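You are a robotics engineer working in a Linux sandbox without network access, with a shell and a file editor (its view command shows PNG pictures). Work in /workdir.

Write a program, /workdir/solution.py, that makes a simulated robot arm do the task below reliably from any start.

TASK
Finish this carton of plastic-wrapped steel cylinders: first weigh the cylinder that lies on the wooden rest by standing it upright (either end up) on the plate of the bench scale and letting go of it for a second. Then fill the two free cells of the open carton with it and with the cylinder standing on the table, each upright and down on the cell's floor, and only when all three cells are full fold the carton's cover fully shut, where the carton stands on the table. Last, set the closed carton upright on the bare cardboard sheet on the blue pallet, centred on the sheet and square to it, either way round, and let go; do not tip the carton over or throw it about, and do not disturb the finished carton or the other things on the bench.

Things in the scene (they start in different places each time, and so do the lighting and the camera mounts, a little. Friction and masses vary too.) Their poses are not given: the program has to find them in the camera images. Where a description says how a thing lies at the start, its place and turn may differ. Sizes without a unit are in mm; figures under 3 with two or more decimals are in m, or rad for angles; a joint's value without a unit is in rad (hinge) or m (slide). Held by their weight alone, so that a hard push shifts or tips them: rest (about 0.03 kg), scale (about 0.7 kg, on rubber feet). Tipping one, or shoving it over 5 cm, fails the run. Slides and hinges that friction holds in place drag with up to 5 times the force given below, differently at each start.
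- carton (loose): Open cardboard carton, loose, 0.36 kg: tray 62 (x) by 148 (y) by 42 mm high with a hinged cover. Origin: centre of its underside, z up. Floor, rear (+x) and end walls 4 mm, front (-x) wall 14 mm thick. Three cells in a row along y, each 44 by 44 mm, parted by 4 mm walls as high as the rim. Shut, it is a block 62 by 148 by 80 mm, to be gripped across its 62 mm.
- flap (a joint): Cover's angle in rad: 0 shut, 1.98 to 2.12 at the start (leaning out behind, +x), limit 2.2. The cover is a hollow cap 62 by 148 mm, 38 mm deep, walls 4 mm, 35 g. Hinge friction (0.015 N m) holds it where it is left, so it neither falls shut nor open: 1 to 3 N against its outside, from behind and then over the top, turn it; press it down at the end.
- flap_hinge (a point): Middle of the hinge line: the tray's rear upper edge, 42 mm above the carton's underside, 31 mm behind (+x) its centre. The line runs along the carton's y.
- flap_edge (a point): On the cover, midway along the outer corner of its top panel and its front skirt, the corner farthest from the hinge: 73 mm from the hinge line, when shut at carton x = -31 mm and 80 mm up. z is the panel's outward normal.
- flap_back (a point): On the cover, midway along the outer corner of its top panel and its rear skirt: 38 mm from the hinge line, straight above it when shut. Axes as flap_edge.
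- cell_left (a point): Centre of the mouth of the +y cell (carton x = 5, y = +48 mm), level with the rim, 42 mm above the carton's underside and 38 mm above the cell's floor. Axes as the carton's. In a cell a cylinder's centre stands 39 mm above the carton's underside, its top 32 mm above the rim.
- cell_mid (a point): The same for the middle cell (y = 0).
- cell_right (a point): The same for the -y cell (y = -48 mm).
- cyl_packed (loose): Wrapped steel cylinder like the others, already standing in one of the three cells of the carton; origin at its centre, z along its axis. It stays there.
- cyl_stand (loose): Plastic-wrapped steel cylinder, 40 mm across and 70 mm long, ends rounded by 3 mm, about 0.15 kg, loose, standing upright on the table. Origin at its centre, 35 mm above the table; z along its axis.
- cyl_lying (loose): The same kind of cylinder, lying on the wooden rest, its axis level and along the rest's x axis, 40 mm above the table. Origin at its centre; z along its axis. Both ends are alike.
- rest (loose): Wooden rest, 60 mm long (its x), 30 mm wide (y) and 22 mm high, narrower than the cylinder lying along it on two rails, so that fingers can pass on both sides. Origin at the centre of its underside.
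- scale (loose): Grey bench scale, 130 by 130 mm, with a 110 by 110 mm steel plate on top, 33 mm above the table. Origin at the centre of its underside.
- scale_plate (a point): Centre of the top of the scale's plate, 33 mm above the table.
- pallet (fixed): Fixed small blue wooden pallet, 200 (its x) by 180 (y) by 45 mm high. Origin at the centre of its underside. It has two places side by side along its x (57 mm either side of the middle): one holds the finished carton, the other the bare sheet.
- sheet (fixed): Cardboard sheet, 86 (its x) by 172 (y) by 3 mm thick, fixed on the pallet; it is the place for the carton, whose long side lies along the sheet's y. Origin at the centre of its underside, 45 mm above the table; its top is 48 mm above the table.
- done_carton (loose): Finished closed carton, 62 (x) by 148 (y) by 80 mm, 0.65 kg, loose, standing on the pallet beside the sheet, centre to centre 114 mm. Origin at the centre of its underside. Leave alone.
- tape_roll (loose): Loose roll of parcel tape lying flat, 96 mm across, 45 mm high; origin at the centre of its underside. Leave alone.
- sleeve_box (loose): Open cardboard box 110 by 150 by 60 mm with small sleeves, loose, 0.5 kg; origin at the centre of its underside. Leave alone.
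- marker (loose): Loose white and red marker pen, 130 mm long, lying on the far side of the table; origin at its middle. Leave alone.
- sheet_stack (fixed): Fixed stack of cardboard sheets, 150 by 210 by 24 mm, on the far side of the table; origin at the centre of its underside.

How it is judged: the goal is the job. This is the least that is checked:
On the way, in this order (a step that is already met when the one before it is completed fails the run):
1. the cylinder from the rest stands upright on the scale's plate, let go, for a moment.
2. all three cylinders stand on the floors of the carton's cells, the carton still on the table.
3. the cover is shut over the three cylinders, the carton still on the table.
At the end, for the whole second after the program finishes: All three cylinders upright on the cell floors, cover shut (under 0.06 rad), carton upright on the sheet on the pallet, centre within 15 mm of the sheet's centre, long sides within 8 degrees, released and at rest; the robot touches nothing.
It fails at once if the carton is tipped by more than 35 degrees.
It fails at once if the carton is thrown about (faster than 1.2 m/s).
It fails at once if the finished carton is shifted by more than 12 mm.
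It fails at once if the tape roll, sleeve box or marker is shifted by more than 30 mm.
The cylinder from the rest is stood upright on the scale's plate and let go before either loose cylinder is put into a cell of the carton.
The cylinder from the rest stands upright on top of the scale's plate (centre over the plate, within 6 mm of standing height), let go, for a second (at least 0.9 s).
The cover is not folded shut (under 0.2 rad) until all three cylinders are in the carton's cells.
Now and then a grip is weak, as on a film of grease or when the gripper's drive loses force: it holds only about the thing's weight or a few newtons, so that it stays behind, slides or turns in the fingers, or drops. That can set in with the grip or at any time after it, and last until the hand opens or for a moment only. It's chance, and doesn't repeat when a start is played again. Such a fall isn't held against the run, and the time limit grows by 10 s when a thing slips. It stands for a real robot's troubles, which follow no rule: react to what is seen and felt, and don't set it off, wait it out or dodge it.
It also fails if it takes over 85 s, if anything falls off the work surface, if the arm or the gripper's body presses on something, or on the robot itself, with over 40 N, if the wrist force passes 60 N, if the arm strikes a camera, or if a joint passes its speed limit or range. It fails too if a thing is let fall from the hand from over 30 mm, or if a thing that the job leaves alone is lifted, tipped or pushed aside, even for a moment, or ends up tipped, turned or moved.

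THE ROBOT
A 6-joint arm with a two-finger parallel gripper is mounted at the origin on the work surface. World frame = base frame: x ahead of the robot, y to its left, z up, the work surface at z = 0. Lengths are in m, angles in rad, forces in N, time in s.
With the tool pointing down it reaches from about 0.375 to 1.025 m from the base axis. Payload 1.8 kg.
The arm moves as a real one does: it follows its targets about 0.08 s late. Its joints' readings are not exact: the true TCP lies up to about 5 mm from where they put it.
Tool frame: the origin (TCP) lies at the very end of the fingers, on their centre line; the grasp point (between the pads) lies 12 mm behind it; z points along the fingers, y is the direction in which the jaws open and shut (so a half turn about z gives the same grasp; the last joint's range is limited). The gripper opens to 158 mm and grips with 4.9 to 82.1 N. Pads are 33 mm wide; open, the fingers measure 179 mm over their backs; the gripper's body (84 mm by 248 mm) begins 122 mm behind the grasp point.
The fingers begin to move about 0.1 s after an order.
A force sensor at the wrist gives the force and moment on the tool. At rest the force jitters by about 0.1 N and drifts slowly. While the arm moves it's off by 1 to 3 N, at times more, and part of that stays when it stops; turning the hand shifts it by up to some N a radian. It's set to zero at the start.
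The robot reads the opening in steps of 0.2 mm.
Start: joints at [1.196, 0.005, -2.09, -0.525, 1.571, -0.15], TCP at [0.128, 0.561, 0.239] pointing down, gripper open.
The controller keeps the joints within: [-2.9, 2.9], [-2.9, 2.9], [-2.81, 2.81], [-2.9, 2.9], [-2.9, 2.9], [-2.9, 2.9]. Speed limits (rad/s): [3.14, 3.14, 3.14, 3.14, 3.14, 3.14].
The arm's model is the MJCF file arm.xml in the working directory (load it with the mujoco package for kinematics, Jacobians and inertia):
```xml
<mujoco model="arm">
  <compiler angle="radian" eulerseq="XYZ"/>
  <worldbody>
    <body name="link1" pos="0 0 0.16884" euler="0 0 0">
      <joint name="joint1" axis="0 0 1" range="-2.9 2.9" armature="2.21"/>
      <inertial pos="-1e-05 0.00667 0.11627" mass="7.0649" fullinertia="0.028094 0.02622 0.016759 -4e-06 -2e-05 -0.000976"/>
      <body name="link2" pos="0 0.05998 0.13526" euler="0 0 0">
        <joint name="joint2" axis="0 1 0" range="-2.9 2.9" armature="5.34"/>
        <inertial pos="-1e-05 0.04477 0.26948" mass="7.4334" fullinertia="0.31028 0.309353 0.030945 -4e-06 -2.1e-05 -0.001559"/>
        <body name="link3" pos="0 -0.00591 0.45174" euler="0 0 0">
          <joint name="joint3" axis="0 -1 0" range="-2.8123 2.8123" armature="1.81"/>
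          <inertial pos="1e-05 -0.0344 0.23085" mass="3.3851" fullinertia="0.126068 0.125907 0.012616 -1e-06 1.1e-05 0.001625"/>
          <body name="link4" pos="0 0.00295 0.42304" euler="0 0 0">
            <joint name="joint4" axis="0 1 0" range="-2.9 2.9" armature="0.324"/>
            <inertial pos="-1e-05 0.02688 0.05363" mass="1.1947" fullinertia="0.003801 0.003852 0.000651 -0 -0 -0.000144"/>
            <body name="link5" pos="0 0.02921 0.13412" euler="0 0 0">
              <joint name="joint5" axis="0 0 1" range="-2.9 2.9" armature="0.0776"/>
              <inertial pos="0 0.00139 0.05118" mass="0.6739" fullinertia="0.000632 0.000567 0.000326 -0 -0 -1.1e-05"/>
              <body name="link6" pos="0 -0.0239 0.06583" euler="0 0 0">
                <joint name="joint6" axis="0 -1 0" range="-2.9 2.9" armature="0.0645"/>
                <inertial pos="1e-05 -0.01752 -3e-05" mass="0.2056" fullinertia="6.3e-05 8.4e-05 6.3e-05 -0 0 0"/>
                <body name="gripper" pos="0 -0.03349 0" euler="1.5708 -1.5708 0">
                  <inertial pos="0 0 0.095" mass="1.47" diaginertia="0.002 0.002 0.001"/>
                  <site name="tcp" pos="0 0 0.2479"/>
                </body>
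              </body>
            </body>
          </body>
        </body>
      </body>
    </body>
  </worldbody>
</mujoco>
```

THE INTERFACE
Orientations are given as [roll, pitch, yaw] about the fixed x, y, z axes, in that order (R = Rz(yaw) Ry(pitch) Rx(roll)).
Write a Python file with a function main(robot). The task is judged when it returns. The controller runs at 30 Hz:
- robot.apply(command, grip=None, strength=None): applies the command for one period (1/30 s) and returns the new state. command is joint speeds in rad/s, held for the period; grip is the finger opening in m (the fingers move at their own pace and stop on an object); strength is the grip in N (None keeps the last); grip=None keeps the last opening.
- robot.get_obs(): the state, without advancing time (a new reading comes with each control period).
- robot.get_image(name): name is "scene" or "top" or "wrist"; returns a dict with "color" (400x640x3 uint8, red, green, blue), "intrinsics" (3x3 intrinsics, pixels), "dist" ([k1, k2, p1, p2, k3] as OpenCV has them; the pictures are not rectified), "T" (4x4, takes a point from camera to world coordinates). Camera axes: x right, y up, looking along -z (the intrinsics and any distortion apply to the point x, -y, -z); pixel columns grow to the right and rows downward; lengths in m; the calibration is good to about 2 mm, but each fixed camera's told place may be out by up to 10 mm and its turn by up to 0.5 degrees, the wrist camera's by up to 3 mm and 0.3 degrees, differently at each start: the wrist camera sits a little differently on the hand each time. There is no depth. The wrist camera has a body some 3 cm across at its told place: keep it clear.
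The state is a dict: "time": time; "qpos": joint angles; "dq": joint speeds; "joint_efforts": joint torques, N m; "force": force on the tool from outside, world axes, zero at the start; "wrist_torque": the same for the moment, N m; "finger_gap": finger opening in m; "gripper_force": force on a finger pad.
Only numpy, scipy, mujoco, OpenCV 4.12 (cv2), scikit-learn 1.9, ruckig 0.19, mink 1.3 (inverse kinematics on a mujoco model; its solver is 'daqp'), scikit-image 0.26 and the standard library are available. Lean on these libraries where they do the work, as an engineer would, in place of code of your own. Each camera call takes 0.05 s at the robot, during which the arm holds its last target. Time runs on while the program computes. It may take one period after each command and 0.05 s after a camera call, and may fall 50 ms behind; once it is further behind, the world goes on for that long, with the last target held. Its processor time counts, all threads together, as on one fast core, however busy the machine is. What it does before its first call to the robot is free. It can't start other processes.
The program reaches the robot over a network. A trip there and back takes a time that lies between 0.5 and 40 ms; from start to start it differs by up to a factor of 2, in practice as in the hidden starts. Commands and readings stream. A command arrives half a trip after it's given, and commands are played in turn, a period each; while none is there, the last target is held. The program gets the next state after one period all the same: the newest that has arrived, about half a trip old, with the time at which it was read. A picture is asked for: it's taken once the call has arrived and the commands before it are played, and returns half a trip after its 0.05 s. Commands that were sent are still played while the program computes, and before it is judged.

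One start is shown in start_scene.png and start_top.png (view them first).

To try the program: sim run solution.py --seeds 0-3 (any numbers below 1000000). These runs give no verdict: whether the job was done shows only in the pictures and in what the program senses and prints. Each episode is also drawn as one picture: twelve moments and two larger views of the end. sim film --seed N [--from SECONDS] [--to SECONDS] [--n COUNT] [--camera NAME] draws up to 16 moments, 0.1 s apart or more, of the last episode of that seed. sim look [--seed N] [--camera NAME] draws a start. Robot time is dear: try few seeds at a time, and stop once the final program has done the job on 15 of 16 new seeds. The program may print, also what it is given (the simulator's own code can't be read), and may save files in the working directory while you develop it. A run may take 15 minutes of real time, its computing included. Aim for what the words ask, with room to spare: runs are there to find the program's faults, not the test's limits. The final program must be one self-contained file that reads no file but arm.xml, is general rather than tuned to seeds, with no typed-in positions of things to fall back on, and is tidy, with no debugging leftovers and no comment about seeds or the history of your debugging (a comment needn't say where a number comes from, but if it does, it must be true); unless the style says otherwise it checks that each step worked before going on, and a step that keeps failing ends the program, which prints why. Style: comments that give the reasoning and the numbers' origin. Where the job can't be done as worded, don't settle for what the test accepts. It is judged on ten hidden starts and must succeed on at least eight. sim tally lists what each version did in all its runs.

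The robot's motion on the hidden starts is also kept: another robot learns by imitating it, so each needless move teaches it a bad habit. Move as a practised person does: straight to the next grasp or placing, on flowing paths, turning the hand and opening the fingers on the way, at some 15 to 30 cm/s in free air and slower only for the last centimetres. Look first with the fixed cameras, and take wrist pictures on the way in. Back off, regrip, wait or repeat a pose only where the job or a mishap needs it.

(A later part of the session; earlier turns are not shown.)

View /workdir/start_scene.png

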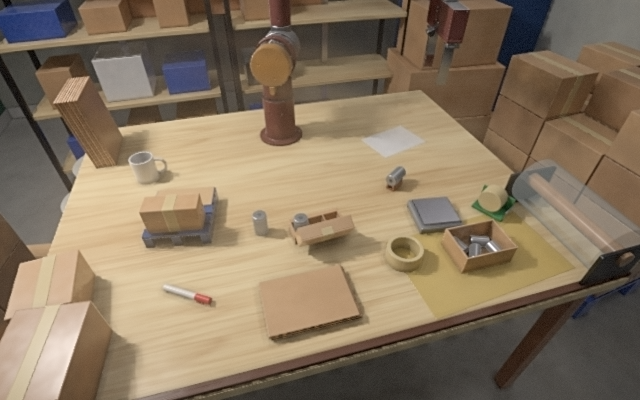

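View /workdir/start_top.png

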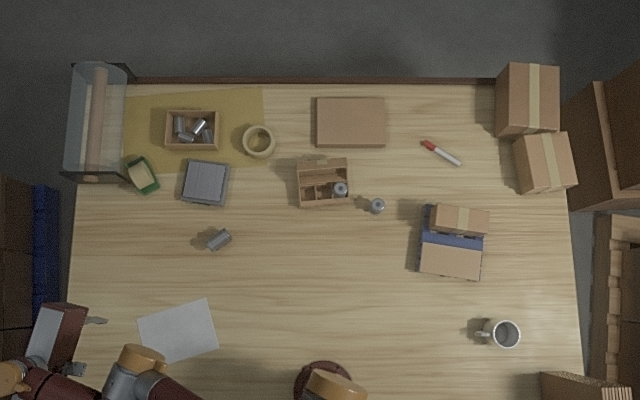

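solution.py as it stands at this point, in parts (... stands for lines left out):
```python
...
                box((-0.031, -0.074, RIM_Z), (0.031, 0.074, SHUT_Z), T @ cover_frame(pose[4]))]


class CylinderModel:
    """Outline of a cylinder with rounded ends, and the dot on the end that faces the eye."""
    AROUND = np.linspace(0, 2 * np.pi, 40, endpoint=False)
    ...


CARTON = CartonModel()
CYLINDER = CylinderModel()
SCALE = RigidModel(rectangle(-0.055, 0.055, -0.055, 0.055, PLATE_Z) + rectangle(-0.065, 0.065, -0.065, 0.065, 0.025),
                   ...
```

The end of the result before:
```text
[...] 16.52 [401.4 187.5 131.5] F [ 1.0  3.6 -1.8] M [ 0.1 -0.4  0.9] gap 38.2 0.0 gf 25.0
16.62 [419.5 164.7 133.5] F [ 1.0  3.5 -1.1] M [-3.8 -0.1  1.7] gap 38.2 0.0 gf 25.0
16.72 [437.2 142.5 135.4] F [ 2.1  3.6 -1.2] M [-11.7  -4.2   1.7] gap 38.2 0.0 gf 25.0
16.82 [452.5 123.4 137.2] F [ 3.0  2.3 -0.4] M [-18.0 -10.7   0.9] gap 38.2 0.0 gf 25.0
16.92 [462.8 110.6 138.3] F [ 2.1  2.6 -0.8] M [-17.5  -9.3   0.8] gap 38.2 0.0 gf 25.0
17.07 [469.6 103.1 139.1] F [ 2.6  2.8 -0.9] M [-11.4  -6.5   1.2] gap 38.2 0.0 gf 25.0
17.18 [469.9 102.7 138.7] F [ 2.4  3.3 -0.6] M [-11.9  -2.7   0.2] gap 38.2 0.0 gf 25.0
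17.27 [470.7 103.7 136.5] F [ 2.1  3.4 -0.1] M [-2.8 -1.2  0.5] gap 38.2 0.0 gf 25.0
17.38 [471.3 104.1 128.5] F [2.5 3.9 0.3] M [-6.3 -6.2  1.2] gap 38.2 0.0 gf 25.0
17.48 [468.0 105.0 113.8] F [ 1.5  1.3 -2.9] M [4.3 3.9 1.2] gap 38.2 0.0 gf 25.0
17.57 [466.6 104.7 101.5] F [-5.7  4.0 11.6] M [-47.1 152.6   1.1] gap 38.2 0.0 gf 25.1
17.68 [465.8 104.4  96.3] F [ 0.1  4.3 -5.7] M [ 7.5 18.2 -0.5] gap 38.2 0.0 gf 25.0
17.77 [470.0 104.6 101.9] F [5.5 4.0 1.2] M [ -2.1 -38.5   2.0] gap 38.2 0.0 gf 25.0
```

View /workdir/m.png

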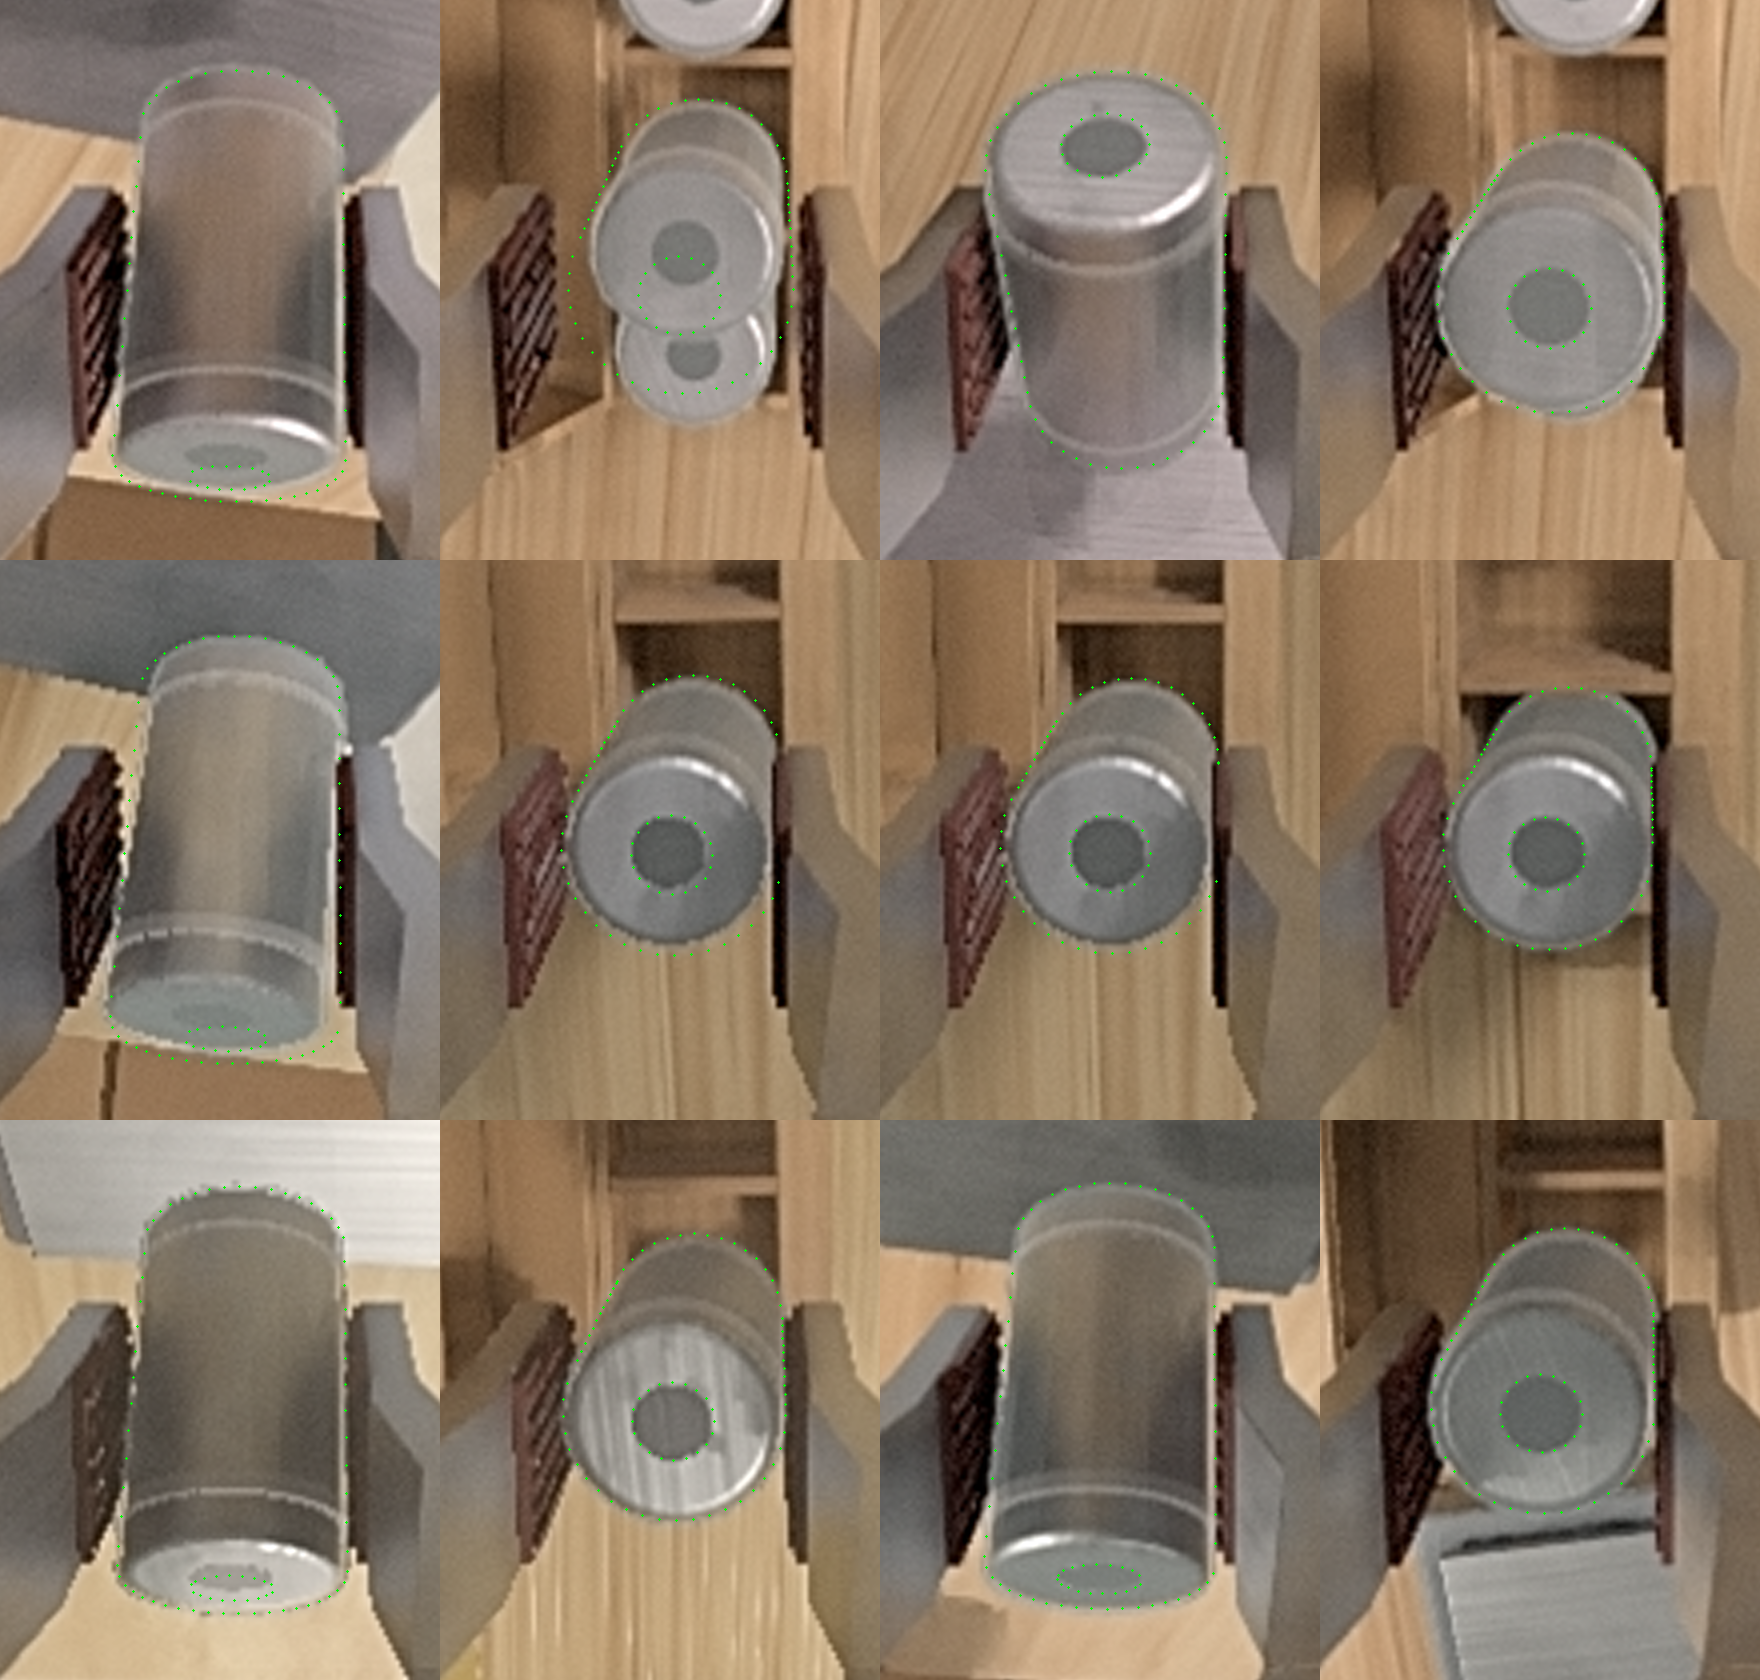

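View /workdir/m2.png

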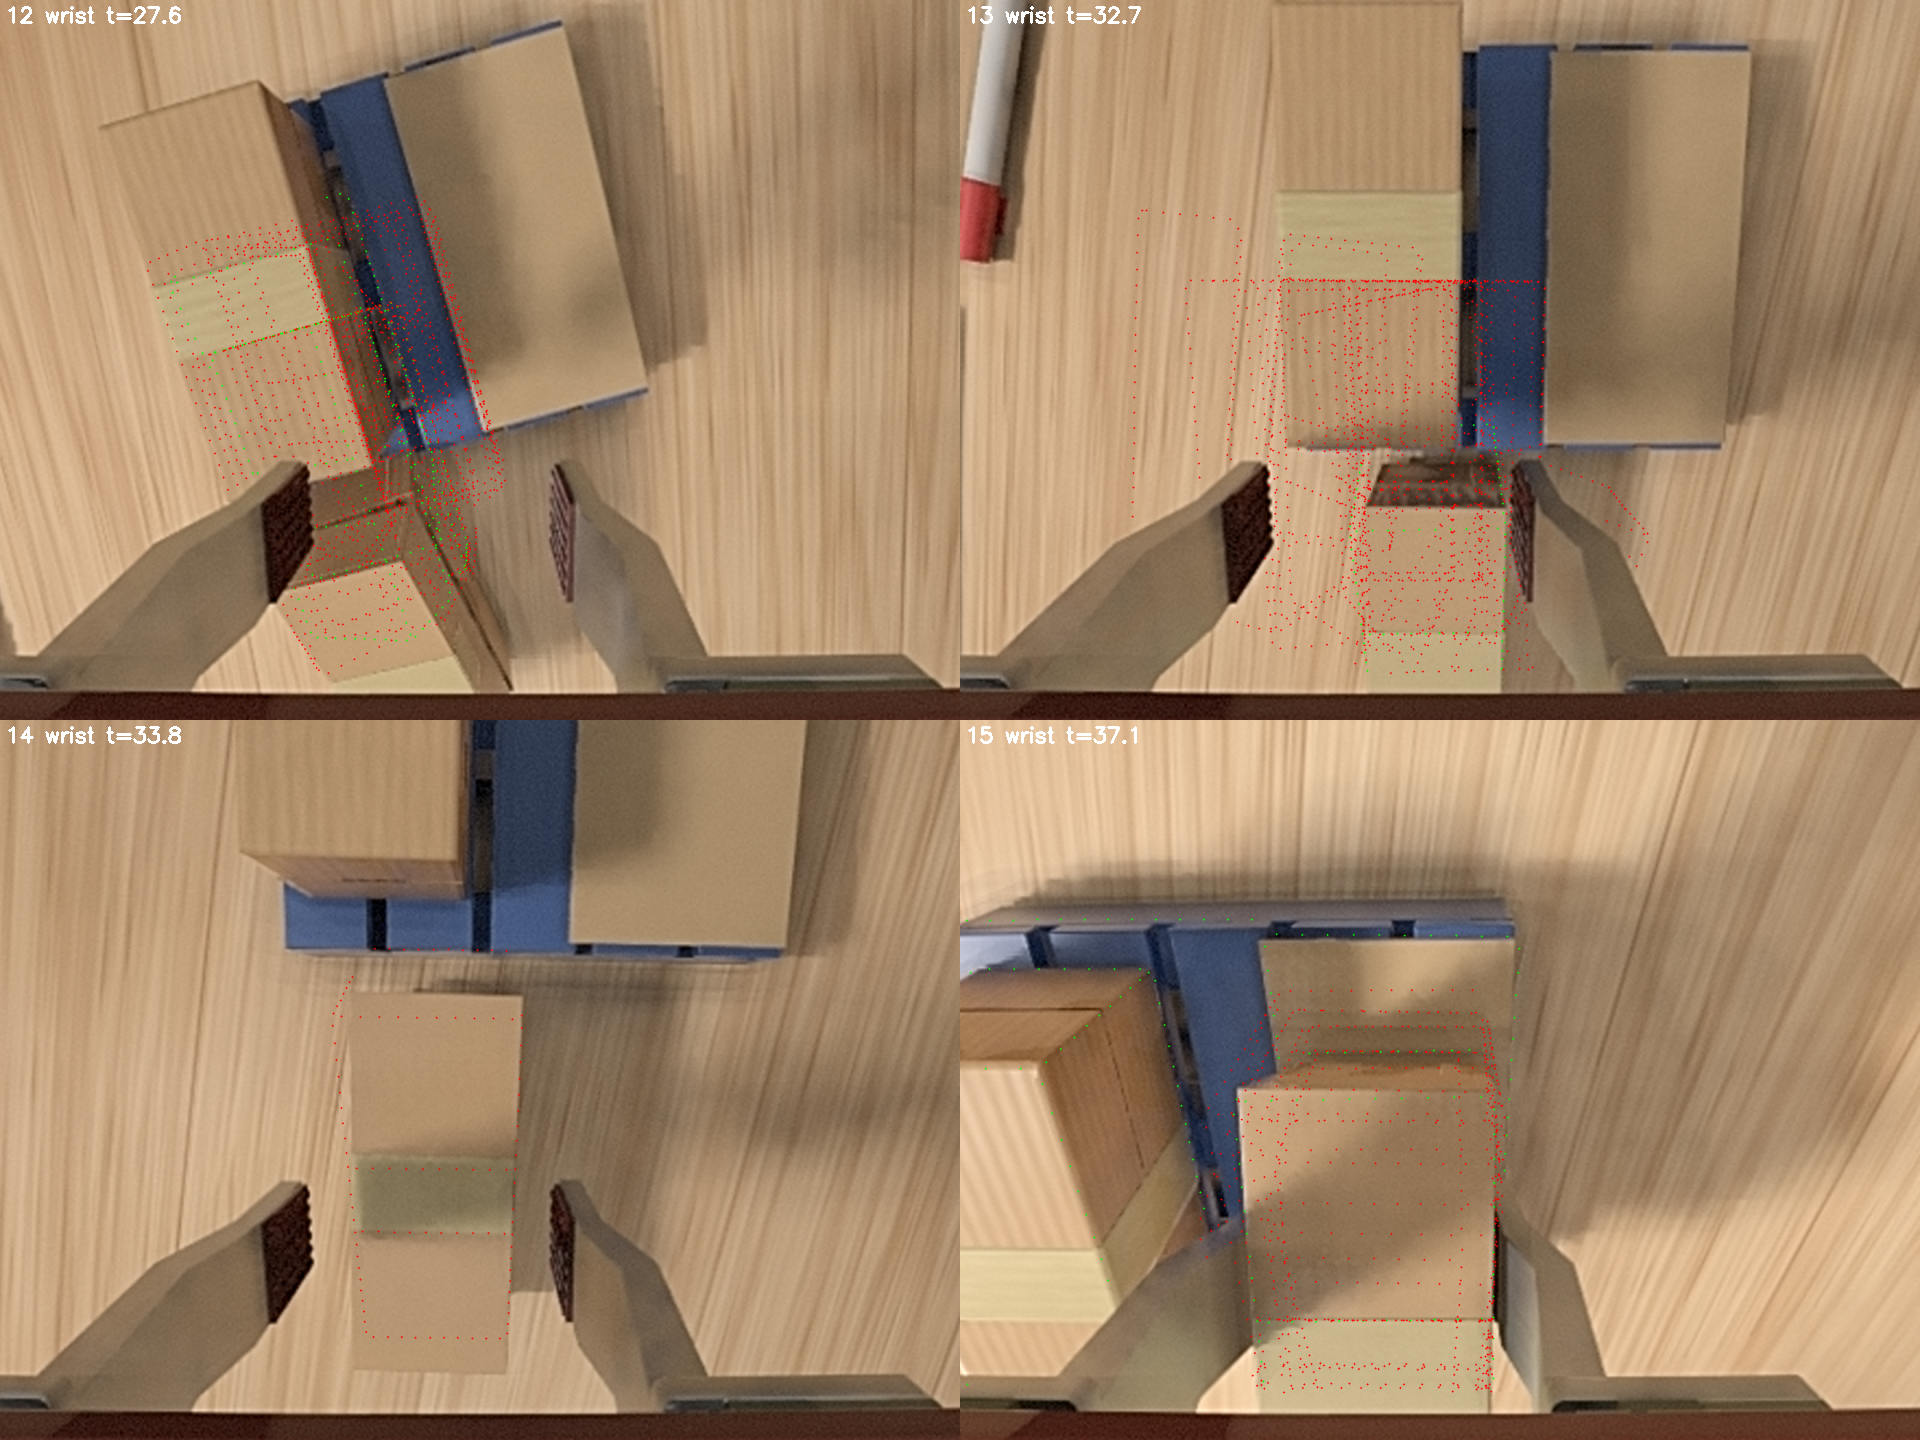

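```bash
cd /workdir; python - <<'E'
from sub import *
p='parts/f_job.py'
cut(p,'        """Hand pose in which the shut fingers','        if angle > np.pi / 2:','''        """Hand pose in which the shut fingers hold the cover at this angle.

        While the cover leans back, its outer corner rests on the fingers' side; after that
        their tip rests on its panel.  The touch creeps towards that corner all the way, so
        that friction helps.  Creeping towards the hinge, friction would nearly lock the cover.
        """
        inset = np.interp(angle, (0, np.pi / 2, 2.2), (0.003, 0.016, 0.018))
''')
cut(p,"    def see_held(","    # ---- getting about",'''    def see_held(self, view, tool):
        """Measure how the cylinder sits in the fingers: it may have slid or turned."""
        view, down = view.in_frame(tool), -tool[2, :3]

        def fit_from(poses, reach, sigma):
            pose = view.search(CYLINDER, poses, reach)[0] * (1, 0, 1, 1, 1)  # the jaws centre it
            return view.refine(CYLINDER, pose, (sigma, 0.0003, sigma, 0, 10 * sigma))

        def best_of(fits):
            # Its sides match however it has slid, so a new pose must match clearly better.
            other = max(fits, key=lambda f: f.support * (f.count > 55))
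            return other if other.support > fit.support + 0.08 else fit
        fit = fit_from([self.held], 0.004, 0.003)
        if fit.support < 0.8:
            fit = best_of(fit_from([shifted(self.held, slide * down)], 0.006, 0.004) for slide in (0.006, 0.012, 0.018))
        if fit.support < 0.6:
            turns = np.arange(-np.pi / 2, np.pi / 2, 0.15)
            fit = best_of(fit_from([(0, 0, z, 0, a) for a in turns], 0.03, 0.006) for z in np.arange(-0.01, 0.035, 0.01))
        if fit.support > 0.55:
            self.held = fit.pose * (1, 0, 1, 1, 1)
            self.held[4] = nearest_turn(self.held[4], 0, np.pi)

''')
sub(p,("(0.005, 0.005, 0.001, 0.1 * (len(turns) > 1), 0))","(0.005, 0.005, 0.001, 0, 0) if is_upright(guess) else (0.005, 0.005, 0.002, 0.1, 0))"))
cut(p,"    def close_on(","    def overview(",'''    def close_on(self, name, width, strength, weight=0.0):
        """Grip the thing, and from then on watch that it stays in the fingers.

        Its weight is given if it is enough to be felt above the force sensor's error.
        """
        arm = self.arm
        unloaded, felt = arm.usual_force(), deque(maxlen=5)
        gap = arm.grip(strength)
        if abs(gap - width) > 0.004:
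            arm.release(max(width, gap) + 0.02)
            raise Mishap(f"the fingers closed to {1000 * gap:.0f} mm, not on the {name}")
        start, lifting = arm.goal.copy(), True

        def watch():
            nonlocal lifting
            if arm.gap < gap - 0.008:
                self.held = self.carried = arm.watch = None
                arm.opening = width + 0.026
                raise Mishap(f"the {name} slipped out of the fingers")
            moved = np.linalg.norm((arm.measured() - start)[:3])
            lifting = lifting and moved < 0.03
            if lifting and moved > 0.005 and weight:
                felt.append(unloaded - arm.lift_force)
            stays = len(felt) == felt.maxlen and np.median(felt) < weight / 2
            fades = moved < 0.012 and arm.state["gripper_force"] < strength / 2
            if lifting and (stays or fades):
                self.put_back(start, width + 0.022)
                raise Mishap(f"the grip on the {name} gave way as it was lifted")
        arm.watch = watch

    def put_back(self, pose, opening):
        """Undo a lift that has only begun, and let go."""
        arm = self.arm
        arm.watch = None
        arm.brake()
        if arm.move([pose], lambda done, left: FEEL + EASE * left, until=lambda: arm.lift_force - arm.usual_force() > 12):
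            arm.stop_at_contact()
        self.held = self.carried = None
        arm.release(opening)

    def reach_for(self, grasp, back):
        """The last stretch to a grasp, lining up `back` before it unless the hand is there already."""
        arm = self.arm
        above = (arm.goal - grasp)[:3] @ -tool_frame(grasp)[:3, 2] > back
        if arm.move([backed_off(grasp, back)] * int(above) + [grasp], closing_in, 0.02, lead=0.15,
                    until=lambda: arm.lift_force - arm.usual_force() > 9):
            arm.stop_at_contact()
            arm.move([backed_off(arm.goal, 0.03)], NEAR)
            raise Mishap("the fingers met something on the way to a grasp")

''')
sub(p,('''        """The hand pose with room about it and in easy reach that needs the least turning."""''','''        """The hand pose with room about it and in easy reach that needs the least turning, and that room."""'''),
("        return candidates[int(np.argmin(costs))]","        best = int(np.argmin(costs))\n        return candidates[best], room[best]"),
("            place = self.best_pose(","            place, _ = self.best_pose("),
("        grasp = self.best_pose(options, lambda p: p,","        grasp, _ = self.best_pose(options, lambda p: p,"),
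("        return boxes + [cylinder_box(p) for p in self.loose[1:]]\n","        boxes.append(box((-0.03, -0.015, 0), (0.03, 0.015, 0.022), level_frame(self.rest)))\n        return boxes + [cylinder_box(p) for p in self.loose[1:]]\n"),
("        self.unseen = [*self.loose, self.scale,","        self.rest = lying[0][:4] * (1, 1, 0, 1)\n        self.unseen = [*self.loose, self.rest, self.scale,"),
("np.linalg.norm(xy - self.first_places[0][:2]) < 0.04","np.linalg.norm(xy - self.rest[:2]) < 0.04"),
("        self.unloaded = 0.0  # the force reading just before the carton was gripped\n",""))
cut(p,"        grasp = self.best_pose(options, lambda p: backed_off","    def close_on_cylinder",'''        grasp, room = self.best_pose(options, lambda p: backed_off(p, back / 2), CYL_OPENING,
                                     toward=(0, 0, 0, yaw, -np.pi / 4 * (not is_upright(cylinder))))
        if room < 0.001 and cylinder[2] < 0.03 and not is_upright(cylinder):
            self.pull_clear()
        if np.linalg.norm((grasp - arm.goal) * PATH_METRIC) > 0.02:
            self.travel(backed_off(grasp, back), CYL_OPENING)
        view, _ = self.look()
        fit = self.fit_cylinder(view, cylinder, 0.03)
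        if fit.support < GOOD_FIT:
            raise Mishap("the cylinder is not where it was")
        self.update(cylinder, fit.pose)
        self.see_pallet(view)
        self.reach_for(self.grasp_for(cylinder, grasp[3], grasp[4]), back / 2)
        self.close_on_cylinder()

    def pull_clear(self):
        """A cylinder has rolled against something: take it by its ends and lay it 4 cm away."""
        arm, cylinder = self.arm, self.loose[0]
        grasp = np.array([*cylinder[:3], nearest_turn(cylinder[3] + np.pi / 2, self.carton_yaw(), np.pi), 0])
        aside = 0.04 * rot_z(grasp[3])[:, 0]
        aside = max(aside, -aside, key=lambda a: min(box_distance(b, cylinder[:3] + a) for b in self.obstacles()))
        self.travel(backed_off(grasp, 0.06), 2 * CYL_HALF + 0.02)
        self.reach_for(grasp, 0.04)
        self.close_on("cylinder", 2 * CYL_HALF, CYL_GRIP)
        arm.move([shifted(grasp, 0.01 * UP), shifted(grasp, aside + 0.01 * UP), shifted(grasp, aside + 0.001 * UP)], closing_in)
        cylinder[:3] += aside
        arm.release(2 * CYL_HALF + 0.02)
        arm.move([shifted(arm.goal, 0.05 * UP)], NEAR)
        raise Mishap("the cylinder lay against something and was pulled clear")

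''')
sub(p,("        arm = self.arm\n        self.close_on(\"cylinder\", 2 * CYL_R, CYL_GRIP)\n        inside = np.linalg.inv(arm.tool())","        self.close_on(\"cylinder\", 2 * CYL_R, CYL_GRIP)\n        inside = np.linalg.inv(self.arm.tool())"),
("        return BenchMap(view).newly_grey(self.bench, self.top_shift, [p[:2] + self.top_shift for p in self.first_places])",
"        places = BenchMap(view).newly_grey(self.bench, self.top_shift, [p[:2] + self.top_shift for p in self.first_places])\n        return [xy for xy in places if np.linalg.norm(xy) < 0.82]  # farther out, the floor shows past the table's edge"),
("                    if self.carton[4] > 0.1:\n","                    if self.carton[4] > AJAR:\n"),
("fit.pose[4] > 0.1:\n            raise Mishap(\"the carton is not lying","fit.pose[4] > AJAR:\n            raise Mishap(\"the carton is not lying"),
("or fit.pose[4] > 0.1:\n            raise Mishap(\"the carton is not shut and","or fit.pose[4] > AJAR:\n            raise Mishap(\"the carton is not shut and"),
("TRIES = 5","AJAR = 0.05  # a shut cover's angle is measured as 0.02 at most\nTRIES = 5"))
cut(p,"        grasp = self.at_carton(0, CARTON_TIP_Z)","        self.carried = np.linalg.inv(arm.tool()) @ carton",'''        self.reach_for(self.at_carton(0, CARTON_TIP_Z), SHUT_Z + 0.005 - CARTON_TIP_Z)
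        self.close_on("carton", 0.062, CARTON_GRIP, weight=8.0)
''')
cut(p,"    def carry_carton(","    def see_carried(","")
sub(p,("        self.carry_carton()\n","""        try:
            # It is lifted gently at first, so that a weight that does not come along is felt in time.
            self.travel(shifted(self.on_sheet(), 0.03 * UP), speed=lambda done, left: np.where(done < 0.02, 0.07, 0.25))
        finally:
            self.carton[:2] = (arm.measured() - 4 * arm.pace)[:2]  # where it would have fallen
"""))
cut(p,"    def find_carton(","def main",'''    def find_carton(self):
        """Look where the carton is after a mishap, and how far its cover is open; then go over it."""
        arm = self.arm
        arm.release(CARTON_OPENING)
        fit = self.fit_shut_carton(self.look()[0], [self.carton], 0.01)
        if fit.support > 0.75 and fit.pose[4] < AJAR and np.linalg.norm((fit.pose - arm.goal)[:2]) < 0.005:
            self.carton[:] = fit.pose  # it is still between the fingers
            return
        for _ in range(3):
            self.overview(self.carton[:2], self.carton_yaw(), height=0.22)
            fit = self.spot_carton(self.look()[0])
            if fit.support > 0.45:
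                self.carton[:] = fit.pose
            if fit.support > 0.7:
                self.carton[4] = max(self.carton[4], 0)
                self.travel(self.at_carton(0, SHUT_Z + 0.02 + 0.04 * (self.carton[4] > 0.2)), CARTON_OPENING)
                return
        raise Failure("the carton is not to be seen standing upright")

    def spot_carton(self, view):
        """It stands on the table or on the pallet, or leans with one end on the pallet's edge."""
        def poses(z, tilt, cover, turn):
            return [(*self.carton[:2], self.pallet[2] + z, yaw + t, cover, tilt) for t in np.arange(-turn, turn + 0.01, 0.1)]

        def is_supported(pose):
            keel = move_points(carton_frame(pose), np.linspace(-0.07, 0.07, 15)[:, None] * (0, 1, 0))
            keel = move_points(np.linalg.inv(level_frame(self.pallet)), keel)
            on_pallet = (np.abs(keel[:, :2]) < (0.115, 0.09)).all(axis=1)
            return abs(np.min(keel[:, 2] - SHEET_Z * on_pallet)) < 0.012 and (on_pallet.any() or abs(pose[5]) < 0.05)

        yaw = self.carton[3]
        rests = [(0, 0)]
        if np.linalg.norm(self.carton[:2] - self.pallet[:2]) < 0.25:
            rests += [(SHEET_Z, 0)] + [(0.074 * abs(np.sin(t)), t) for t in (-0.5, -0.33, 0.33, 0.5)]
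        fits = [self.fit_shut_carton(view, poses(z, tilt, 0, 0.6), 0.08,
                                     (0.005, 0.005, 0.002 + 0.01 * abs(tilt), 0.05, 0.1, 0.2 * abs(tilt)))
                for z, tilt in rests]
        fit = max(fits, key=lambda f: f.support * is_supported(f.pose))
        if fit.support < 0.78:  # the cover may be open, or sliding fingers may have dragged it up
            finished = PALLET.boxes(self.pallet)[1:]
            for cover in (0.2, 0.35, 0.55, 0.8, 1.1, 1.4, 1.7, 2.05):
                pose, _ = view.search(CARTON, poses(SHEET_Z * (self.carton[2] > 0.03), 0, cover, 0.2), 0.03, finished)
                other = view.refine(CARTON, pose, (0.005, 0.005, 0.002, 0.05, 0.15, 0), finished, radii=(4, 3, 2, 1.5))
                if other.support > max(fit.support, 0.7) and is_supported(other.pose):
                    fit = other
        return fit


''')
sub(p,("    def overview(self, xy, yaw):","    def overview(self, xy, yaw, height=0.19):"),("np.array([*xy, 0.19, yaw, 0])","np.array([*xy, height, yaw, 0])"))
E
sh build.sh; cat > theld.py <<'E'
import pickle,glob,time
from solution import *
np.set_printoptions(precision=1,suppress=True,linewidth=200)
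m=mujoco.MjModel.from_xml_path('arm.xml');d=mujoco.MjData(m)
_r=View.refine;N=[]
def r(s,*a,**k):
  f=_r(s,*a,**k);N.append(round(float(f.support),2));return f
View.refine=r
for f in sorted(glob.glob('data/run*'))[3:]:
 L=pickle.load(open(f,'rb'));seen=set()
 for x in L['fits']:
  if x['name']!='CylinderModel' or x['idx'] in seen or abs(x['T'][2,3]+.228)>.01: continue
  seen.add(x['idx']);_,k,s=L['shots'][x['idx']]
  d.qpos[:]=L['states'][k-1][2]['qpos'];mujoco.mj_kinematics(m,d);tool=frame(d.site_xmat[0].reshape(3,3),d.site_xpos[0])
  v=View(s,tool@x['T'],[Box(tool@b[0],b[1]) for b in x['screens']],312)
  j=Job.__new__(Job);j.held=x['start']*(1,0,1,1,1);N.clear();t=time.time();j.see_held(v,tool)
  print(f[-9:-4],x['idx'],x['start'][[0,2,4]]*1000,j.held[[0,2,4]]*1000,N,round(time.time()-t,2))
E
python theld.py
cat > ttrack.py <<'E'
import pickle,sys,glob,numpy as np,cv2
fs=sys.argv[1:];im=np.full((len(fs)*400,1900,3),255,np.uint8)
for r,f in enumerate(fs):
  a=np.array(pickle.load(open(f,'rb'))['track']);t=a[:,0];P=a[:,1:4];M=a[:,6:9]
  e=np.array([np.linalg.norm(np.transpose([np.interp(t[i]-np.linspace(0,.2,41),t,c) for c in P.T])-M[i],axis=1).min() for i in range(len(t))])
  v=np.linalg.norm(np.gradient(M,t,axis=0),axis=1)
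  print(f,'cross-track mm: median %.1f p90 %.1f max %.1f'%tuple(1000*np.percentile(e,[50,90,100])),'slow share %.2f'%np.mean(v<.02))
  for y,s,c in((v,1000,(255,0,0)),(e,20000,(0,0,255)),(M[:,2],1500,(0,160,0)),(0*e+.3,1000,(200,200,200)),(0*e+.1,1000,(200,200,200))):
    cv2.polylines(im,[np.int32(np.c_[t*1900/max(t[-1],32),r*400+390-y*s])],False,c,1,cv2.LINE_AA)
cv2.imwrite('m.png',im)
E
sh dr.sh 10-13 '[[4,0.0,"weak",4.9],[4,1.9,"drop"]]'; grep -v "fit[0-9]* \(Cyl\|PAL\)" last.txt
```

```text
92.65 3 [ -0.1 -12.5 784.8] [ -0.8 -10.2 792.7] [0.65, 0.67, 0.52, 0.51] 0.12
92.65 5 [ 3.3 13.3 -0.9] [ 2.6 15.5 -9. ] [0.85] 0.03
92.65 6 [  3.   14.2 -13.1] [ 3.1 15.8  9.5] [0.86] 0.03
92.65 8 [-0.1 10.2 -0.6] [ -0.4   9.8 -16.9] [0.86] 0.03
92.65 9 [ -0.4   9.8 -16.6] [  0.3   8.1 -18.9] [0.89] 0.03
38.71 3 [ -1.9 -11.8 783.9] [ -3.6  -7.  797.9] [0.74, 0.76, 0.52, 0.56] 0.12
38.71 5 [ 1.5 12.5  0.4] [ 1.7 12.9 -2.6] [0.83] 0.03
38.71 6 [ 1.7 12.9 -1. ] [ 2.  12.6  0.4] [0.77, 0.63, 0.6, 0.57] 0.12
38.71 8 [-0.6 11.4 -1.1] [ -0.7  10.9 -13.1] [0.87] 0.03
38.71 9 [ -0.7  10.8 -13.3] [ -0.7   9.8 -28. ] [0.81] 0.03
38.90 3 [  1.3 -12.  784.6] [  0.8  -8.9 758.6] [0.69, 0.71, 0.46, 0.42] 0.1
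38.90 5 [ 2.4 13.3 -0.3] [ 2.3 13.3 -6.1] [0.82] 0.03
38.90 6 [ 2.3 13.2 -6. ] [ 2.7 12.8  4.7] [0.83] 0.03
38.90 8 [-0.6 10.9 -1.5] [ -0.5   9.7 -19. ] [0.82] 0.03
38.90 9 [ -0.7  10.5 -14.8] [ -0.6   8.4 -31.9] [0.9] 0.03
42.87 3 [ -0.9 -11.7 784.7] [ -1.5  -9.9 799.7] [0.67, 0.69, 0.42, 0.43] 0.13
42.87 5 [ 1.1 12.  -0.1] [ 1.1 12.8 -1.4] [0.85] 0.03
42.87 6 [ 1.2 12.4 -2.2] [ -3.6  22.9 -26.3] [0.7, 0.77, 0.89, 0.82] 0.14
42.87 8 [-1.  11.9 -2.4] [-1.3 12.1 -7.7] [0.83] 0.03
42.87 9 [-1.2 12.  -7.2] [ -1.9  11.5 -28.6] [0.8, 0.67, 0.71, 0.71] 0.12
48.84 3 [  0.5 -12.4 784.3] [ -1.9  -4.9 738.6] [0.59, 0.8, 0.51, 0.49] 0.11
48.84 5 [ 0.9 12.6  1.1] [ 1.  13.4 -3.6] [0.82] 0.03
48.84 6 [ 1.1 13.  -3.9] [ 0.8 13.3 -7.9] [0.79, 0.74, 0.64, 0.62] 0.12
48.84 8 [-0.5 11.1 -1. ] [-0.9 13.2  6.2] [0.89] 0.03
48.84 9 [-0.5 12.   3.8] [-0.3 12.1  5.2] [0.71, 0.64, 0.76, 0.75] 0.12
74.17 3 [  0.9 -12.5 784.7] [ -1.2  -5.6 740.6] [0.68, 0.85, 0.58, 0.56] 0.12
74.17 5 [ 3.2 13.2  1. ] [ 2.4 14.1 -1.3] [0.77, 0.73, 0.69, 0.67] 0.12
74.17 6 [ 2.6 13.2 -2.6] [ 2.5 13.4 -5.9] [0.69, 0.7, 0.58, 0.54] 0.12
74.17 10 [-1.6 11.5 -1.7] [-1.1 12.  -6.8] [0.85] 0.03
74.17 11 [-1.  11.7 -7.5] [ -1.6  10.5 -38.9] [0.83] 0.03
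68.81 3 [ -0.1 -12.  784.8] [ -1.6  -5.2 745.4] [0.68, 0.86, 0.51, 0.46] 0.08
68.81 5 [ 0.2 11.6 -0.6] [-0.3 12.3 -3.1] [0.83] 0.02
68.81 10 [-0.4 11.4 -0.3] [ 0.4 10.9 -5.7] [0.88] 0.02
68.81 11 [ 1.  11.3 -5.9] [ 0.9  9.9 -7.9] [0.9] 0.03
03.51 3 [  1.2 -12.1 784.6] [  0.5  -8.2 763.8] [0.86] 0.03
03.51 5 [ 2.1 11.6 -1.1] [ 1.7 11.8 -3.4] [0.82] 0.03
03.51 6 [ 2.6 11.3 -6.6] [ 2.6 11.7 -2.1] [0.85] 0.03
03.51 8 [-0.7 10.9 -1.4] [ -0.3   9.7 -13.6] [0.89] 0.03
03.51 9 [ -0.5  10.3 -12.9] [ -0.5   8.3 -30.5] [0.85] 0.03
15.31 3 [ -0.8 -11.5 786. ] [ -1.4  -3.8 758.3] [0.57, 0.77, 0.55, 0.39] 0.12
15.31 5 [ 0.2 11.9 -1.5] [ -0.3  11.4 -11.7] [0.89] 0.03
15.31 6 [ -0.3  11.2 -12.3] [ -0.8  11.1 -31.6] [0.88] 0.03
15.31 8 [ 2.1 10.8 -2.1] [ -0.9  40.2 -24.7] [0.4, 0.49, 0.49, 0.89] 0.13
15.31 14 [   -0.5   -12.4 -1004. ] [  -0.1   -6.5 -960.3] [0.68, 0.8, 0.71, 0.39] 0.12
15.31 16 [-0.4  9.4  0.1] [ -1.9   9.3 -61.2] [0.9] 0.03
15.31 17 [ -1.7   8.6 -61.9] [ -1.8   9.1 -71.5] [0.92] 0.03
19.72 7 [ -1.6  -9.6 784.2] [ -3.9  -0.8 911.2] [0.48, 0.55, 0.32, 0.33, 0.59, 0.66, 0.61, 0.56, 0.55] 0.42
19.72 9 [ 1.3 11.9  0.2] [-3.7 28.7  0.5] [0.68, 0.87, 0.89, 0.9] 0.11
19.72 10 [  0.7  11.9 -25.2] [ -3.2  25.6 -18.6] [0.73, 0.85, 0.88, 0.88] 0.12
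19.72 11 [ -3.8  24.9 -20.3] [ -4.4  24.9 -40.2] [0.83] 0.03
19.72 13 [ 1.3 10.7 -1.4] [ 1.3  9.9 -7.6] [0.8, 0.85, 0.77, 0.77] 0.11
19.72 14 [ 1.2 10.5 -4.2] [  1.1   9.1 -19.1] [0.86] 0.03
seed 10: stopped at 25.62 s: the program stopped with an error, or used up its computing time (25.62 s, 0.06 s of it while the program computed)
  peaks (forces smoothed over 0.04 s; joint_speed as a share of its limit): {'wrist_N': 18.73, 'joint_speed': 0.4}
  printed:
    Traceback (most recent call last):
      File "/workdir/dev.py", line 1623, in main
        try: _main(_Rec(robot))
             ~~~~~^^^^^^^^^^^^^
      File "/workdir/dev.py", line 1590, in main
        Job(robot, model).run()
        ~~~~~~~~~~~~~~~~~~~~~^^
      File "/workdir/dev.py", line 923, in run
        self.finish_carton()
        ~~~~~~~~~~~~~~~~~~^^
      File "/workdir/dev.py", line 1470, in finish_carton
        self.pick_carton()
        ~~~~~~~~~~~~~~~~^^
      File "/workdir/dev.py", line 1487, in pick_carton
        self.close_on("carton", 0.062, CARTON_GRIP, weight=8.0)
        ~~~~~~~~~~~~~^^^^^^^^^^^^^^^^^^^^^^^^^^^^^^^^^^^^^^^^^^
    TypeError: _close() got an unexpected keyword argument 'weight'
    FAULT None
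    5.1 s: the grip on the cylinder gave way as it was lifted
      lower t=9.32 0.6
      fit7 Carton [ 0.4657  0.1137 -0.0032 -0.0866  2.0436  0.    ] sup 0.87 n 227 d [ 0.4124 -0.4824 -3.2007]
      lower t=14.49 2.4
      fit10 Carton [ 0.4655  0.1145 -0.0029 -0.0957  2.0505  0.    ] sup 0.88 n 191 d [0.7855 0.7256 0.2525]
      lower t=20.62 0.1
      lower t=24.20 0.0
      fit12 Carton [ 0.465   0.1144 -0.0026 -0.0937 -0.002   0.    ] sup 0.95 n 99 d [ 0.4743 -0.1725  0.3324]
         shut 0.93
    LOG data/run_1799218534.67.pkl
seed 11: stopped at 23.81 s: the program stopped with an error, or used up its computing time (23.81 s, 0.08 s of it while the program computed)
  peaks (forces smoothed over 0.04 s; joint_speed as a share of its limit): {'wrist_N': 15.54, 'joint_speed': 0.4}
  printed:
    Traceback (most recent call last):
      File "/workdir/dev.py", line 1623, in main
        try: _main(_Rec(robot))
             ~~~~~^^^^^^^^^^^^^
      File "/workdir/dev.py", line 1590, in main
        Job(robot, model).run()
        ~~~~~~~~~~~~~~~~~~~~~^^
      File "/workdir/dev.py", line 923, in run
        self.finish_carton()
        ~~~~~~~~~~~~~~~~~~^^
      File "/workdir/dev.py", line 1470, in finish_carton
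        self.pick_carton()
        ~~~~~~~~~~~~~~~~^^
      File "/workdir/dev.py", line 1487, in pick_carton
        self.close_on("carton", 0.062, CARTON_GRIP, weight=8.0)
        ~~~~~~~~~~~~~^^^^^^^^^^^^^^^^^^^^^^^^^^^^^^^^^^^^^^^^^^
    TypeError: _close() got an unexpected keyword argument 'weight'
    FAULT [4, 1.9, 'drop']
      lower t=7.60 -2.6
      fit5 Carton [ 0.581   0.0025 -0.0028 -0.2745  2.0151  0.    ] sup 0.85 n 243 d [ 1.3082 -0.7189 -2.7905]
      lower t=13.24 0.7
      fit8 Carton [ 0.5808  0.0035 -0.0035 -0.2734  2.0184  0.    ] sup 0.85 n 186 d [-0.4887 -0.012  -0.739 ]
      lower t=18.87 2.0
      lower t=22.39 0.3
      fit10 Carton [ 0.5795  0.0031 -0.003  -0.2785  0.0092  0.    ] sup 0.88 n 99 d [-0.4492 -0.636   0.5557]
         shut 0.90
    LOG data/run_1799218525.24.pkl
seed 12: stopped at 24.10 s: the program stopped with an error, or used up its computing time (24.1 s, 0.08 s of it while the program computed)
  peaks (forces smoothed over 0.04 s; joint_speed as a share of its limit): {'wrist_N': 18.1, 'joint_speed': 0.4}
  printed:
    Traceback (most recent call last):
      File "/workdir/dev.py", line 1623, in main
        try: _main(_Rec(robot))
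             ~~~~~^^^^^^^^^^^^^
      File "/workdir/dev.py", line 1590, in main
        Job(robot, model).run()
        ~~~~~~~~~~~~~~~~~~~~~^^
      File "/workdir/dev.py", line 923, in run
        self.finish_carton()
        ~~~~~~~~~~~~~~~~~~^^
      File "/workdir/dev.py", line 1470, in finish_carton
        self.pick_carton()
        ~~~~~~~~~~~~~~~~^^
      File "/workdir/dev.py", line 1487, in pick_carton
        self.close_on("carton", 0.062, CARTON_GRIP, weight=8.0)
        ~~~~~~~~~~~~~^^^^^^^^^^^^^^^^^^^^^^^^^^^^^^^^^^^^^^^^^^
    TypeError: _close() got an unexpected keyword argument 'weight'
    FAULT [4, 0.0, 'weak', 4.9]
      lower t=7.21 -0.4
      fit5 Carton [ 0.5261  0.0814 -0.0028 -0.0979  2.0303  0.    ] sup 0.93 n 229 d [ 0.0267  0.823  -2.8428]
      lower t=12.57 1.2
      fit8 Carton [ 0.5259  0.082  -0.0031 -0.1019  2.0326  0.    ] sup 0.86 n 190 d [-0.2474  0.5971 -0.2204]
      lower t=19.05 -0.5
      lower t=22.64 -0.0
      fit10 Carton [ 0.5258  0.0818 -0.0032 -0.0983 -0.005   0.    ] sup 0.98 n 99 d [ 0.0424 -0.1806 -0.1123]
         shut 0.94
    LOG data/run_1799218520.89.pkl
seed 13: stopped at 23.82 s: the program stopped with an error, or used up its computing time (23.82 s, 0.07 s of it while the program computed)
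  peaks (forces smoothed over 0.04 s; joint_speed as a share of its limit): {'wrist_N': 17.44, 'joint_speed': 0.39}
  printed:
    Traceback (most recent call last):
      File "/workdir/dev.py", line 1623, in main
        try: _main(_Rec(robot))
             ~~~~~^^^^^^^^^^^^^
      File "/workdir/dev.py", line 1590, in main
        Job(robot, model).run()
        ~~~~~~~~~~~~~~~~~~~~~^^
      File "/workdir/dev.py", line 923, in run
        self.finish_carton()
        ~~~~~~~~~~~~~~~~~~^^
      File "/workdir/dev.py", line 1470, in finish_carton
        self.pick_carton()
        ~~~~~~~~~~~~~~~~^^
      File "/workdir/dev.py", line 1487, in pick_carton
        self.close_on("carton", 0.062, CARTON_GRIP, weight=8.0)
        ~~~~~~~~~~~~~^^^^^^^^^^^^^^^^^^^^^^^^^^^^^^^^^^^^^^^^^^
    TypeError: _close() got an unexpected keyword argument 'weight'
    FAULT None
      lower t=7.34 -2.8
      fit5 Carton [ 0.53    0.0408 -0.0029 -0.2662  1.9956  0.    ] sup 0.86 n 228 d [ 0.5245 -1.6267 -2.8938]
      lower t=12.28 1.1
      fit8 Carton [ 0.5302  0.0415 -0.0033 -0.2703  1.9979  0.    ] sup 0.77 n 198 d [ 1.1175  0.4378 -0.3962]
      lower t=18.88 0.1
      lower t=22.40 0.2
      fit10 Carton [ 0.529   0.0416 -0.0028 -0.2683  0.0108  0.    ] sup 0.97 n 99 d [-0.4437  0.1498  0.502 ]
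         shut 0.69
    LOG data/run_1799218526.74.pkl
seed 10 drawn, picture: /workdir/pics/film_37_10.png
seed 11 drawn, picture: /workdir/pics/film_37_11.png
seed 12 drawn, picture: /workdir/pics/film_37_12.png
seed 13 drawn, picture: /workdir/pics/film_37_13.png
4 run
```

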